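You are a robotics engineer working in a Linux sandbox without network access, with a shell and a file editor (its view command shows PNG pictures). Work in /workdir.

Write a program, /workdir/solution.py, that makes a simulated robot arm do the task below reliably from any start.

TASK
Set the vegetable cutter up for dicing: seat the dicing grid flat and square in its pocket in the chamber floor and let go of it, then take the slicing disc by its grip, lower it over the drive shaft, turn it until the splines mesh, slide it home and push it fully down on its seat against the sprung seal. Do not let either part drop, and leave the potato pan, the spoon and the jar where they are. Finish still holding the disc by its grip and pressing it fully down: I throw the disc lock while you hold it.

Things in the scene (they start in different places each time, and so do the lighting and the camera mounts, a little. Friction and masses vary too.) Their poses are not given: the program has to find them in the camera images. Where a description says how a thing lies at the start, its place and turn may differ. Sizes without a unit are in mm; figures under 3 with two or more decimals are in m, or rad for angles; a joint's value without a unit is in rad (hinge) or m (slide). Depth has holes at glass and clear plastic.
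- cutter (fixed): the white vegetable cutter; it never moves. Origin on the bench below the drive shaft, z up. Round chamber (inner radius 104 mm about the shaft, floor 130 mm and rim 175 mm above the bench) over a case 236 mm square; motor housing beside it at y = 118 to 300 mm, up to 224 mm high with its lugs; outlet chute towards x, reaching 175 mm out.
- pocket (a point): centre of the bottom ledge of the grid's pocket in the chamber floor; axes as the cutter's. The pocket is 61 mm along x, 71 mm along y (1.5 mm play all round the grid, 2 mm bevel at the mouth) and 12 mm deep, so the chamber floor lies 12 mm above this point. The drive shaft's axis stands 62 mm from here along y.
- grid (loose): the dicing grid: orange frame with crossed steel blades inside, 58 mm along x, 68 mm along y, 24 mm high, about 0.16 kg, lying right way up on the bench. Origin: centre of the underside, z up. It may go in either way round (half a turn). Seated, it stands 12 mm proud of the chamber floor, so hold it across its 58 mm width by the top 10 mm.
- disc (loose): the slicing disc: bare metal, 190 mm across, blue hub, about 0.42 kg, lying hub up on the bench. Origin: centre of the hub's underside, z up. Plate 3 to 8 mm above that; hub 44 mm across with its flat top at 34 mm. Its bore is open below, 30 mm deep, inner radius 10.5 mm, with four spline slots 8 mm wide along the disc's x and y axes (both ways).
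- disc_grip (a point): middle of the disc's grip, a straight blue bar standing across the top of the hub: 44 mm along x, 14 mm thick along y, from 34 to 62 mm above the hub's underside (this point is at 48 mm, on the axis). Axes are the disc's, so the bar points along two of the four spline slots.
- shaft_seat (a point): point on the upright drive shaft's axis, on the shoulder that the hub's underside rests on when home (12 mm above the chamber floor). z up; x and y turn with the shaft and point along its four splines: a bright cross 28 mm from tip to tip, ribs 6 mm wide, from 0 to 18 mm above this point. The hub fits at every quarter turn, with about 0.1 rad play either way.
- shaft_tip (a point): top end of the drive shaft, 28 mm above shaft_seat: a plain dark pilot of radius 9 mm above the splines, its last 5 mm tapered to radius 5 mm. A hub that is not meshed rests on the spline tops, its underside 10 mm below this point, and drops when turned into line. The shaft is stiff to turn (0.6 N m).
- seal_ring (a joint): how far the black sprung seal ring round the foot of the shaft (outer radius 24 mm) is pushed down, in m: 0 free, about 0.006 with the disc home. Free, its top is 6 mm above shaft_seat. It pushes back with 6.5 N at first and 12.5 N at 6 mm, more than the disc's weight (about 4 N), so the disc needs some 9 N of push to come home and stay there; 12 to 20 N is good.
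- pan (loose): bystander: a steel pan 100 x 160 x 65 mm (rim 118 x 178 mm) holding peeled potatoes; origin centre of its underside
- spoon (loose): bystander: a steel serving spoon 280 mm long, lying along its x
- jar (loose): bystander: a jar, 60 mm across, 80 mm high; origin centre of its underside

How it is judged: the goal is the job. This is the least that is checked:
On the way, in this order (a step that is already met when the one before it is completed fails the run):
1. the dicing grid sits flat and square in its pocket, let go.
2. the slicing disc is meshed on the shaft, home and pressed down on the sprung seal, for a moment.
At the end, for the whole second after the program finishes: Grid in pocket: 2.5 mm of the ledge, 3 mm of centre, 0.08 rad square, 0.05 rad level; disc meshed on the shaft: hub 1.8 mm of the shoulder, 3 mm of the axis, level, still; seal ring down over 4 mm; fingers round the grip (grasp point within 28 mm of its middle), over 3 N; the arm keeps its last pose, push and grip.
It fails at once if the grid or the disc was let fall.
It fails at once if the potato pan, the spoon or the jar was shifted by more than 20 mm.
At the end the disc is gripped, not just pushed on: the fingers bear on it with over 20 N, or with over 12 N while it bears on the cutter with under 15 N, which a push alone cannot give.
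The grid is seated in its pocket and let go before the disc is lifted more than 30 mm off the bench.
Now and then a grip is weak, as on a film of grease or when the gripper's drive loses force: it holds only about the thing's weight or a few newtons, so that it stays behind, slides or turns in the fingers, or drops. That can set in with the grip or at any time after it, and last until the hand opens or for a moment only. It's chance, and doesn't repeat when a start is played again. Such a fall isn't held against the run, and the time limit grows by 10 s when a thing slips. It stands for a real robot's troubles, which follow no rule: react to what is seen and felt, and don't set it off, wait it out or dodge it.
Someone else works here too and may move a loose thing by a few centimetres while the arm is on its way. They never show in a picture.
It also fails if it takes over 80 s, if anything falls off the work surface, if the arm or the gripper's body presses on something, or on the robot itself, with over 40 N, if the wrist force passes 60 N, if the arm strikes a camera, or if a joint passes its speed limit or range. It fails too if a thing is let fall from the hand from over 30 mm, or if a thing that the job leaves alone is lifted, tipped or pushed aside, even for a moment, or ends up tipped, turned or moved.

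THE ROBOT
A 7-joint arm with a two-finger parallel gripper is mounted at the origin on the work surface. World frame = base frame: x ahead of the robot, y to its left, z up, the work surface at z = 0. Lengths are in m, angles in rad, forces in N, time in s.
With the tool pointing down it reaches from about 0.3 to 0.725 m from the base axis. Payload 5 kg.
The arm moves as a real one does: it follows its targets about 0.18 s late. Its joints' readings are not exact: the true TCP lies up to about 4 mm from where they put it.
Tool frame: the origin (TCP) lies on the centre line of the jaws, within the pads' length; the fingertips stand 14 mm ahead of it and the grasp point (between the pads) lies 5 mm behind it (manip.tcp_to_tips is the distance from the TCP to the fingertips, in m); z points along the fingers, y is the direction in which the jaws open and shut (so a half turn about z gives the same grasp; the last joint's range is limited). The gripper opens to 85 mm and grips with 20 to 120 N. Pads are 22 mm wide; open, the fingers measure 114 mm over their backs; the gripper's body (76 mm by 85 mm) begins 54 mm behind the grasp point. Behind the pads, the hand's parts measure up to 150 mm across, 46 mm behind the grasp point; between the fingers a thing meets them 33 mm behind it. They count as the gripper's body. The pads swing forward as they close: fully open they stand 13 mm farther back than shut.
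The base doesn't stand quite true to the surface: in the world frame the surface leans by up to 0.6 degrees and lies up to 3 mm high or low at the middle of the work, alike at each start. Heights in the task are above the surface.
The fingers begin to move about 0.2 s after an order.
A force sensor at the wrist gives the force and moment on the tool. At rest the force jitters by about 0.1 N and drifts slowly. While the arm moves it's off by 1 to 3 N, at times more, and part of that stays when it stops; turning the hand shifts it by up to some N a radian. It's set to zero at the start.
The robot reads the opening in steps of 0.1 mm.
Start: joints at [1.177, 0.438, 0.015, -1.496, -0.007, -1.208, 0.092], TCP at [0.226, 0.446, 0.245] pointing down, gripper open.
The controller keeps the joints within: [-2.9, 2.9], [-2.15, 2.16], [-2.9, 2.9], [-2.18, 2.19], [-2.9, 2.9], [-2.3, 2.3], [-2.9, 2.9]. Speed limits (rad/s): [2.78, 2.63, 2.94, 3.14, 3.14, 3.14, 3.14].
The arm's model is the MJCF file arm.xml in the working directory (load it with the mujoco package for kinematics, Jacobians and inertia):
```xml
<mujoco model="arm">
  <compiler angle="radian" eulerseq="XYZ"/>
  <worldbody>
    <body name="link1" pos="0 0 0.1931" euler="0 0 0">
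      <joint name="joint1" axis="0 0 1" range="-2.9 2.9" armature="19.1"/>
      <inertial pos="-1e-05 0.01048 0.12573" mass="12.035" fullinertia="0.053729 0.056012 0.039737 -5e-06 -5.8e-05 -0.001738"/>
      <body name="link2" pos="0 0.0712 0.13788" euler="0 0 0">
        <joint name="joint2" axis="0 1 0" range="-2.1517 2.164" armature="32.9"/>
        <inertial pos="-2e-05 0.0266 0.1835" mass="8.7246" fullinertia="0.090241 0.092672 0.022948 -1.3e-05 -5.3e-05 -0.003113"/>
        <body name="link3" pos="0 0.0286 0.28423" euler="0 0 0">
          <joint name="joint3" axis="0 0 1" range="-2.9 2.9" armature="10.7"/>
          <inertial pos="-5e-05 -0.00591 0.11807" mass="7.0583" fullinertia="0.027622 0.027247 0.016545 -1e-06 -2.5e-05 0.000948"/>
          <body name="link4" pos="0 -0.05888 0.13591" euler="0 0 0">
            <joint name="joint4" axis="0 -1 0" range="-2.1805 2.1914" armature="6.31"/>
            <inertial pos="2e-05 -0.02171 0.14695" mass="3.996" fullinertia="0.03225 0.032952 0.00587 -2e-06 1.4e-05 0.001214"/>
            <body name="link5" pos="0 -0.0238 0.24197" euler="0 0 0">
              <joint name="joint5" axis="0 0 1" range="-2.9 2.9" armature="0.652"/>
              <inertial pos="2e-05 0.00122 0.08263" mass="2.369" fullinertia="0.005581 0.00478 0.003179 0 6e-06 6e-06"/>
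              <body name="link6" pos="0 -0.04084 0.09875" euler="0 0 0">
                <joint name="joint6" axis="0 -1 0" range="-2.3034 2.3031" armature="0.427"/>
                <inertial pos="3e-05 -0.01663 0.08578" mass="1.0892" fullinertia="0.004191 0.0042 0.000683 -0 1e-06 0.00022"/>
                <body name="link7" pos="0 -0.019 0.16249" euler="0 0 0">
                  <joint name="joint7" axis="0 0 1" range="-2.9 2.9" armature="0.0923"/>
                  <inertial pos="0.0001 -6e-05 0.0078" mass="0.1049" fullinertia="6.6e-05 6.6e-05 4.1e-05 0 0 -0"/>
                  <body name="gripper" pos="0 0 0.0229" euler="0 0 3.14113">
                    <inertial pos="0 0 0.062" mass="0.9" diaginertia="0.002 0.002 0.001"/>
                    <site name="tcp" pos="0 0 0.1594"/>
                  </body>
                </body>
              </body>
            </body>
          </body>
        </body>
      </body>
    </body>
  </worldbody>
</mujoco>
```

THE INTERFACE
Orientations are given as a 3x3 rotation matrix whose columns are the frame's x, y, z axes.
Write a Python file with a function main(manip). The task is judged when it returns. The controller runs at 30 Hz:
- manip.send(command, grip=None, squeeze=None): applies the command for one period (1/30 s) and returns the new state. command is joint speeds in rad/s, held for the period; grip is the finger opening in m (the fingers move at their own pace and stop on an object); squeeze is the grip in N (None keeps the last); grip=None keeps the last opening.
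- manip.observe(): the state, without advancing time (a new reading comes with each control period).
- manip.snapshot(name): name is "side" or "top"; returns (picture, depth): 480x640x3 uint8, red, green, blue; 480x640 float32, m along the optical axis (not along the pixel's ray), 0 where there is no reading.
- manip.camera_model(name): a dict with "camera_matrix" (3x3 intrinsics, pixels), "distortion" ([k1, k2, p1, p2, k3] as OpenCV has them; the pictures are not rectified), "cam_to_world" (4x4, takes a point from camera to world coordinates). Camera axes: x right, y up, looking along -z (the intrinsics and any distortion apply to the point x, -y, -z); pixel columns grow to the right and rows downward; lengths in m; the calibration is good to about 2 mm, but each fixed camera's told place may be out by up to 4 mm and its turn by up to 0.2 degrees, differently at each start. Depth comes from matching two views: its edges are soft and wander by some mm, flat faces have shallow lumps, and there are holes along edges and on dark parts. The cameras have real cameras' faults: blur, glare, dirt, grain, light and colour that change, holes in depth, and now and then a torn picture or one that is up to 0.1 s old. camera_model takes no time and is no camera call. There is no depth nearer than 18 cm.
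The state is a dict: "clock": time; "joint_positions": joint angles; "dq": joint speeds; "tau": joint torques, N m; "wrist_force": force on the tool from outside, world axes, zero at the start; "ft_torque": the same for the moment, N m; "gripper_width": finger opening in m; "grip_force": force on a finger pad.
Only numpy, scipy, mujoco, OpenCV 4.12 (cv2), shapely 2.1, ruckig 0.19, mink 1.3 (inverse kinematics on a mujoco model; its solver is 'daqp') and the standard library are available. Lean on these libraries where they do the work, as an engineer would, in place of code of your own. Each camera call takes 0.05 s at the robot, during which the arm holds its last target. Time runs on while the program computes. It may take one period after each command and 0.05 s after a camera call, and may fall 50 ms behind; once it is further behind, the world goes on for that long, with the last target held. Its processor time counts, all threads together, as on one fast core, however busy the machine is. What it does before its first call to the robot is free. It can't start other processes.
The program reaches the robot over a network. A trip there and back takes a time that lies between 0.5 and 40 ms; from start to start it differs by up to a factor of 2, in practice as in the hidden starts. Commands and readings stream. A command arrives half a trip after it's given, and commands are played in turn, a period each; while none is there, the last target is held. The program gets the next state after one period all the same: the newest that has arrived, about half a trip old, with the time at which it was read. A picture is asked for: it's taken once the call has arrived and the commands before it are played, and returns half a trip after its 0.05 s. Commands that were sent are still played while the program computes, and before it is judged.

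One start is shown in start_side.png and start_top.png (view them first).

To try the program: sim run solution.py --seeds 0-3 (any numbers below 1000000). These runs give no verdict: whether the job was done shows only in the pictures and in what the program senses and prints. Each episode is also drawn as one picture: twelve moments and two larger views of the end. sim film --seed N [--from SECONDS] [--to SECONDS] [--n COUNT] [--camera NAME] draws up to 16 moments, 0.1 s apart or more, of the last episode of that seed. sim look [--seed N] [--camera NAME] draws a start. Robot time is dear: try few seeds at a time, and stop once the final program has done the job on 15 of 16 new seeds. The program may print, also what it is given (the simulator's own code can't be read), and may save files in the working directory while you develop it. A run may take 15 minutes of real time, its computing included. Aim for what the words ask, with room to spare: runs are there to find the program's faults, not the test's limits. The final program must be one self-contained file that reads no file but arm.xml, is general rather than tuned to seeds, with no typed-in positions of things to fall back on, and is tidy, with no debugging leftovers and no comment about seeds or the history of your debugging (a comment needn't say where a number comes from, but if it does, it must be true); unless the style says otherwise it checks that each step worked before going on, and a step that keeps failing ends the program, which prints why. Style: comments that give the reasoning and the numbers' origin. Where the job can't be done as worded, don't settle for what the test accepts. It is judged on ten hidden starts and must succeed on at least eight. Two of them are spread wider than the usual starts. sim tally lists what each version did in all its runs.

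View /workdir/start_side.png

View /workdir/start_top.png

```bash
cd /workdir; ls -la; sim --help; sim run --help; sim look --help; sim film --help; nproc; python -V
```

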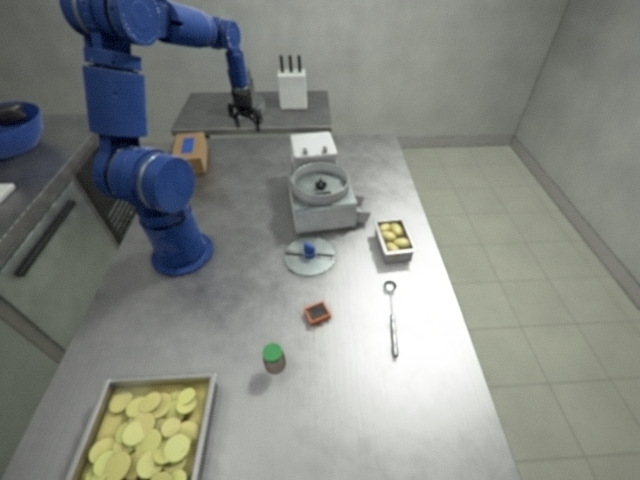

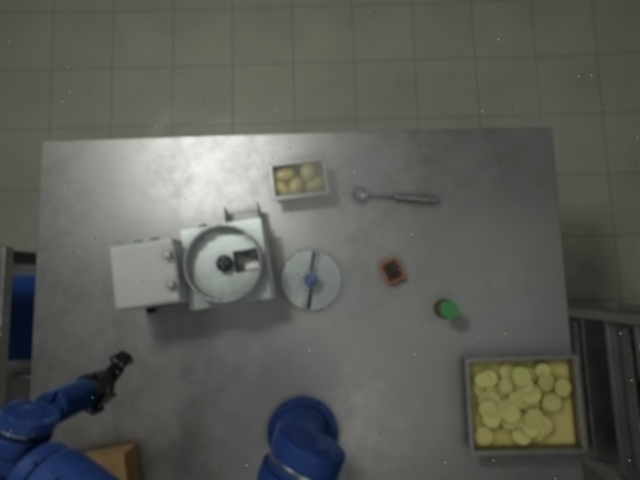

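```text
total 648
drwxr-xr-x  3 agent agent   4096 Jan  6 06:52 .
drwxr-xr-x 23 root  root    4096 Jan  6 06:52 ..
-rw-r--r--  1 agent agent   2420 Jan  1  1970 arm.xml
drwxr-xr-x  2 agent agent   4096 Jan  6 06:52 pics
-rw-r--r--  1 agent agent 379688 Jan  1  1970 start_side.png
-rw-r--r--  1 agent agent 265933 Jan  1  1970 start_top.png
usage: sim [-h] {run,look,film,tally} ...

positional arguments:
  {run,look,film,tally}

options:
  -h, --help            show this help message and exit
usage: sim run [-h] [--seeds SEEDS] [--film] program

positional arguments:
  program

options:
  -h, --help     show this help message and exit
  --seeds SEEDS
  --film
usage: sim look [-h] [--seed SEED] [--camera CAMERA]

options:
  -h, --help       show this help message and exit
  --seed SEED
  --camera CAMERA
usage: sim film [-h] [--seed SEED] [--from START] [--to STOP] [--n N]
                [--camera CAMERA]

options:
  -h, --help       show this help message and exit
  --seed SEED
  --from START
  --to STOP
  --n N
  --camera CAMERA
4
Python 3.13.15
```

```bash
cd /workdir; mkdir -p dev data; cat > dev/cap.py <<'E'
import numpy as np, pickle, time, os
def main(manip):
    out={'cam':{n:manip.camera_model(n) for n in('top','side')},'s':manip.observe(),'top':[],'side':[]}
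    for i in range(6):
        for n in('top','side'):
            out[n].append(manip.snapshot(n))
    print(manip.observe(), manip.tcp_to_tips, [a for a in dir(manip) if a[0]!='_'])
    print(out['cam'])
    k=len(os.listdir('/workdir/data'))
    pickle.dump(out,open('/workdir/data/c%d_%d.pkl'%(k,os.getpid()),'wb'))
E
sim run dev/cap.py --seeds 0-5; ls -la data pics
```

```text
seed 0: ran (2.02 s)
  peaks (forces smoothed over 0.04 s; joint_speed as a share of its limit): {'wrist_N': 0.02, 'joint_speed': 0.0}
  printed:
    {'clock': 0.7167, 'joint_positions': array([ 1.17728341,  0.43812374,  0.01503794, -1.49681082, -0.00666884,
           -1.20799173,  0.09171459]), 'dq': array([ 3.18553849e-05, -2.64469660e-04,  5.30775532e-04,  2.19692448e-04,
            5.47901982e-04, -1.35153658e-04,  3.67885429e-04]), 'tau': array([  0.4474584 , -79.95160102,  -3.10343254,  18.97500593,
            -1.08587006,   0.09904616,   0.08300265]), 'wrist_force': array([-0.01847015,  0.07133252,  0.02819402]), 'ft_torque': array([-0.00165039,  0.00031545, -0.00546423]), 'grip_force': 0.0, 'gripper_width': 0.085432} 0.014 ['Unreachable', 'camera_model', 'observe', 'send', 'snapshot', 'tcp_to_tips']
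    {'top': {'camera_matrix': array([[425.72,   0.  , 319.5 ],
           [  0.  , 425.72, 239.5 ],
           [  0.  ,   0.  ,   1.  ]]), 'distortion': array([-0.05,  0.06,  0.  ,  0.  ,  0.  ]), 'cam_to_world': array([[-0.00595229,  0.99119282, -0.1322927 ,  0.42534206],
           [-0.99994792, -0.00480302,  0.00900474, -0.08413542],
           [ 0.00829003,  0.13233941,  0.99116979,  1.32691837],
           [ 0.        ,  0.        ,  0.        ,  1.        ]])}, 'side': {'camera_matrix': array([[347.22666667,   0.        , 337.18      ],
           [  0.        , 347.22666667, 243.20666667],
           [  0.        ,   0.        ,   1.        ]]), 'distortion': array([0., 0., 0., 0., 0.]), 'cam_to_world': array([[ 0.99490341,  0.05918088, -0.0816384 ,  0.49622892],
           [-0.09956751,  0.70445364, -0.70273137, -0.89288071],
           [ 0.01592221,  0.70727837,  0.70675582,  0.92537767],
           [ 0.        ,  0.        ,  0.        ,  1.        ]])}}
seed 1: ran (2.01 s)
  peaks (forces smoothed over 0.04 s; joint_speed as a share of its limit): {'wrist_N': 0.02, 'joint_speed': 0.0}
  printed:
    {'clock': 0.7083, 'joint_positions': array([ 1.1773187 ,  0.43813043,  0.01510322, -1.49682456, -0.00673156,
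           -1.20801817,  0.09172628]), 'dq': array([ 7.83097251e-05,  7.88070959e-04, -4.02066062e-04, -5.09878186e-04,
           -8.16257766e-05, -6.08894045e-06, -6.27634541e-05]), 'tau': array([ 4.98274365e-01, -8.00388432e+01, -3.21099393e+00,  1.90380336e+01,
           -9.93726597e-01,  4.51833775e-02, -3.90249384e-02]), 'wrist_force': array([-0.01790739,  0.02868297, -0.06890082]), 'ft_torque': array([-0.00876688, -0.00417192,  0.00195144]), 'grip_force': 0.0, 'gripper_width': 0.085432} 0.014 ['Unreachable', 'camera_model', 'observe', 'send', 'snapshot', 'tcp_to_tips']
    {'top': {'camera_matrix': array([[425.72,   0.  , 319.5 ],
           [  0.  , 425.72, 239.5 ],
           [  0.  ,   0.  ,   1.  ]]), 'distortion': array([-0.05,  0.06,  0.  ,  0.  ,  0.  ]), 'cam_to_world': array([[-0.02010016,  0.98986355, -0.14059207,  0.41012766],
           [-0.99979018, -0.01934525,  0.00673431, -0.07417148],
           [ 0.00394626,  0.14069793,  0.99004471,  1.34937959],
           [ 0.        ,  0.        ,  0.        ,  1.        ]])}, 'side': {'camera_matrix': array([[347.22666667,   0.        , 337.18      ],
           [  0.        , 347.22666667, 243.20666667],
           [  0.        ,   0.        ,   1.        ]]), 'distortion': array([0., 0., 0., 0., 0.]), 'cam_to_world': array([[ 0.99227381,  0.09569658, -0.0789611 ,  0.49562586],
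           [-0.1236113 ,  0.70804051, -0.69526893, -0.87825222],
           [-0.0106272 ,  0.69965763,  0.71439923,  0.93945663],
           [ 0.        ,  0.        ,  0.        ,  1.        ]])}}
seed 2: ran (2.03 s)
  peaks (forces smoothed over 0.04 s; joint_speed as a share of its limit): {'wrist_N': 0.02, 'joint_speed': 0.0}
  printed:
    {'clock': 0.7333, 'joint_positions': array([ 1.17730824,  0.43813553,  0.01505061, -1.49681274, -0.00670161,
           -1.20799081,  0.09168166]), 'dq': array([4.24735874e-04, 5.22571832e-04, 2.61283067e-04, 3.30354705e-05,
           4.04949617e-04, 4.34985698e-06, 1.76747459e-04]), 'tau': array([ 4.37870012e-01, -7.99377812e+01, -3.20302149e+00,  1.90446294e+01,
           -1.03386932e+00,  2.17984355e-02, -9.64140208e-02]), 'wrist_force': array([-0.03336648, -0.04631395, -0.02335538]), 'ft_torque': array([0.00096248, 0.0091494 , 0.00401674]), 'grip_force': 0.0, 'gripper_width': 0.085432} 0.014 ['Unreachable', 'camera_model', 'observe', 'send', 'snapshot', 'tcp_to_tips']
    {'top': {'camera_matrix': array([[425.72,   0.  , 319.5 ],
           [  0.  , 425.72, 239.5 ],
           [  0.  ,   0.  ,   1.  ]]), 'distortion': array([-0.05,  0.06,  0.  ,  0.  ,  0.  ]), 'cam_to_world': array([[ 0.0146076 ,  0.99062633, -0.1358164 ,  0.41977913],
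           [-0.99937317,  0.01884533,  0.0299687 , -0.05623988],
           [ 0.03224729,  0.1352935 ,  0.99028066,  1.35241614],
           [ 0.        ,  0.        ,  0.        ,  1.        ]])}, 'side': {'camera_matrix': array([[347.22666667,   0.        , 337.18      ],
           [  0.        , 347.22666667, 243.20666667],
           [  0.        ,   0.        ,   1.        ]]), 'distortion': array([0., 0., 0., 0., 0.]), 'cam_to_world': array([[ 0.99296341,  0.07298743, -0.09325505,  0.49117357],
           [-0.11694408,  0.72836963, -0.67513093, -0.87541436],
           [ 0.01864808,  0.68128593,  0.73177983,  0.96080635],
           [ 0.        ,  0.        ,  0.        ,  1.        ]])}}
seed 3: ran (2.02 s)
  peaks (forces smoothed over 0.04 s; joint_speed as a share of its limit): {'wrist_N': 0.02, 'joint_speed': 0.0}
  printed:
    {'clock': 0.7167, 'joint_positions': array([ 1.17728197,  0.43810754,  0.01511455, -1.4968044 , -0.00674342,
           -1.20797197,  0.09169126]), 'dq': array([-2.15920755e-04,  3.42345979e-04, -9.31018021e-04, -1.65446213e-04,
            2.21426303e-04,  8.96763720e-05,  2.32915020e-04]), 'tau': array([ 5.13953164e-01, -8.00001054e+01, -3.24500597e+00,  1.89219274e+01,
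           -1.07470500e+00,  3.02692783e-02, -1.58374477e-01]), 'wrist_force': array([-0.05099915,  0.01964814, -0.14909909]), 'ft_torque': array([0.00104698, 0.00721407, 0.0032815 ]), 'grip_force': 0.0, 'gripper_width': 0.085432} 0.014 ['Unreachable', 'camera_model', 'observe', 'send', 'snapshot', 'tcp_to_tips']
    {'top': {'camera_matrix': array([[425.72,   0.  , 319.5 ],
           [  0.  , 425.72, 239.5 ],
           [  0.  ,   0.  ,   1.  ]]), 'distortion': array([-0.05,  0.06,  0.  ,  0.  ,  0.  ]), 'cam_to_world': array([[ 0.02328566,  0.99386418, -0.10812853,  0.43302994],
           [-0.9997278 ,  0.02299248, -0.0039575 , -0.07315329],
           [-0.00144708,  0.10819125,  0.99412905,  1.35396511],
           [ 0.        ,  0.        ,  0.        ,  1.        ]])}, 'side': {'camera_matrix': array([[347.22666667,   0.        , 337.18      ],
           [  0.        , 347.22666667, 243.20666667],
           [  0.        ,   0.        ,   1.        ]]), 'distortion': array([0., 0., 0., 0., 0.]), 'cam_to_world': array([[ 0.99377204,  0.06734805, -0.08877712,  0.47582325],
           [-0.11023992,  0.71042712, -0.69508307, -0.87094621],
           [ 0.01625718,  0.7005409 ,  0.71342705,  0.92482289],
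           [ 0.        ,  0.        ,  0.        ,  1.        ]])}}
seed 4: ran (2.0 s)
  peaks (forces smoothed over 0.04 s; joint_speed as a share of its limit): {'wrist_N': 0.02, 'joint_speed': 0.0}
  printed:
    {'clock': 0.7, 'joint_positions': array([ 1.17729992,  0.43816288,  0.01513045, -1.49683092, -0.00672928,
           -1.20803007,  0.09172127]), 'dq': array([-4.11036276e-04,  1.65724266e-04, -8.90032465e-04,  6.39650876e-05,
            5.77693825e-04, -4.52185133e-05,  3.84927488e-04]), 'tau': array([ 4.09219210e-01, -7.99860469e+01, -3.23887395e+00,  1.90133303e+01,
           -1.10293340e+00, -5.14657786e-03, -2.49930110e-02]), 'wrist_force': array([-0.06534399,  0.06023363, -0.09078219]), 'ft_torque': array([0.00312805, 0.01231295, 0.00192457]), 'grip_force': 0.0, 'gripper_width': 0.085432} 0.014 ['Unreachable', 'camera_model', 'observe', 'send', 'snapshot', 'tcp_to_tips']
    {'top': {'camera_matrix': array([[425.72,   0.  , 319.5 ],
           [  0.  , 425.72, 239.5 ],
           [  0.  ,   0.  ,   1.  ]]), 'distortion': array([-0.05,  0.06,  0.  ,  0.  ,  0.  ]), 'cam_to_world': array([[ 0.01335316,  0.98963082, -0.14301236,  0.41073885],
           [-0.99989076,  0.01230907, -0.00818302, -0.08695606],
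           [-0.00633782,  0.14310601,  0.98968707,  1.3537307 ],
           [ 0.        ,  0.        ,  0.        ,  1.        ]])}, 'side': {'camera_matrix': array([[347.22666667,   0.        , 337.18      ],
           [  0.        , 347.22666667, 243.20666667],
           [  0.        ,   0.        ,   1.        ]]), 'distortion': array([0., 0., 0., 0., 0.]), 'cam_to_world': array([[ 0.99859717,  0.03030339, -0.04342117,  0.51123341],
           [-0.05203064,  0.71371917, -0.69849679, -0.90461177],
           [ 0.0098237 ,  0.69977615,  0.71429465,  0.95424135],
           [ 0.        ,  0.        ,  0.        ,  1.        ]])}}
seed 5: ran (2.04 s)
  peaks (forces smoothed over 0.04 s; joint_speed as a share of its limit): {'wrist_N': 0.02, 'joint_speed': 0.0}
  printed:
    {'clock': 0.7417, 'joint_positions': array([ 1.17727614,  0.43820575,  0.01507247, -1.4968127 , -0.00675454,
           -1.2079685 ,  0.09169811]), 'dq': array([-3.96524319e-04,  5.60966417e-04, -1.31336357e-04,  2.29894395e-05,
            1.09595922e-05,  2.70318211e-04,  4.18443196e-04]), 'tau': array([ 4.51172987e-01, -7.99600006e+01, -3.20554635e+00,  1.90542996e+01,
           -1.03743595e+00, -3.96108117e-02, -2.38493588e-02]), 'wrist_force': array([ 0.07201323, -0.13301903, -0.0041782 ]), 'ft_torque': array([ 0.00533373, -0.0041807 ,  0.01420521]), 'grip_force': 0.0, 'gripper_width': 0.085432} 0.014 ['Unreachable', 'camera_model', 'observe', 'send', 'snapshot', 'tcp_to_tips']
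    {'top': {'camera_matrix': array([[425.72,   0.  , 319.5 ],
           [  0.  , 425.72, 239.5 ],
           [  0.  ,   0.  ,   1.  ]]), 'distortion': array([-0.05,  0.06,  0.  ,  0.  ,  0.  ]), 'cam_to_world': array([[-0.01495475,  0.99171639, -0.12757333,  0.4191123 ],
           [-0.99964123, -0.01199345,  0.02394922, -0.06173181],
           [ 0.02222079,  0.12788572,  0.99153995,  1.34071909],
           [ 0.        ,  0.        ,  0.        ,  1.        ]])}, 'side': {'camera_matrix': array([[347.22666667,   0.        , 337.18      ],
           [  0.        , 347.22666667, 243.20666667],
           [  0.        ,   0.        ,   1.        ]]), 'distortion': array([0., 0., 0., 0., 0.]), 'cam_to_world': array([[ 0.99118979,  0.09987534, -0.08699263,  0.47971677],
           [-0.13212918,  0.69998295, -0.70183029, -0.88133938],
           [-0.00920218,  0.70714128,  0.7070124 ,  0.94368387],
           [ 0.        ,  0.        ,  0.        ,  1.        ]])}}
6 run
data:
total 151232
drwxr-xr-x 2 agent agent     4096 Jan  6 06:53 .
drwxr-xr-x 5 agent agent     4096 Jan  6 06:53 ..
-rw-r--r-- 1 agent agent 25807398 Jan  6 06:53 c0_916.pkl
-rw-r--r-- 1 agent agent 25807398 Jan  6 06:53 c1_914.pkl
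-rw-r--r-- 1 agent agent 25807398 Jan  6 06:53 c2_911.pkl
-rw-r--r-- 1 agent agent 25807398 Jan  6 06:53 c3_913.pkl
-rw-r--r-- 1 agent agent 25807398 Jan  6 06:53 c4_3506.pkl
-rw-r--r-- 1 agent agent 25807398 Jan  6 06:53 c5_3509.pkl

pics:
total 8
drwxr-xr-x 2 agent agent 4096 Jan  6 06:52 .
drwxr-xr-x 5 agent agent 4096 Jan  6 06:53 ..
```

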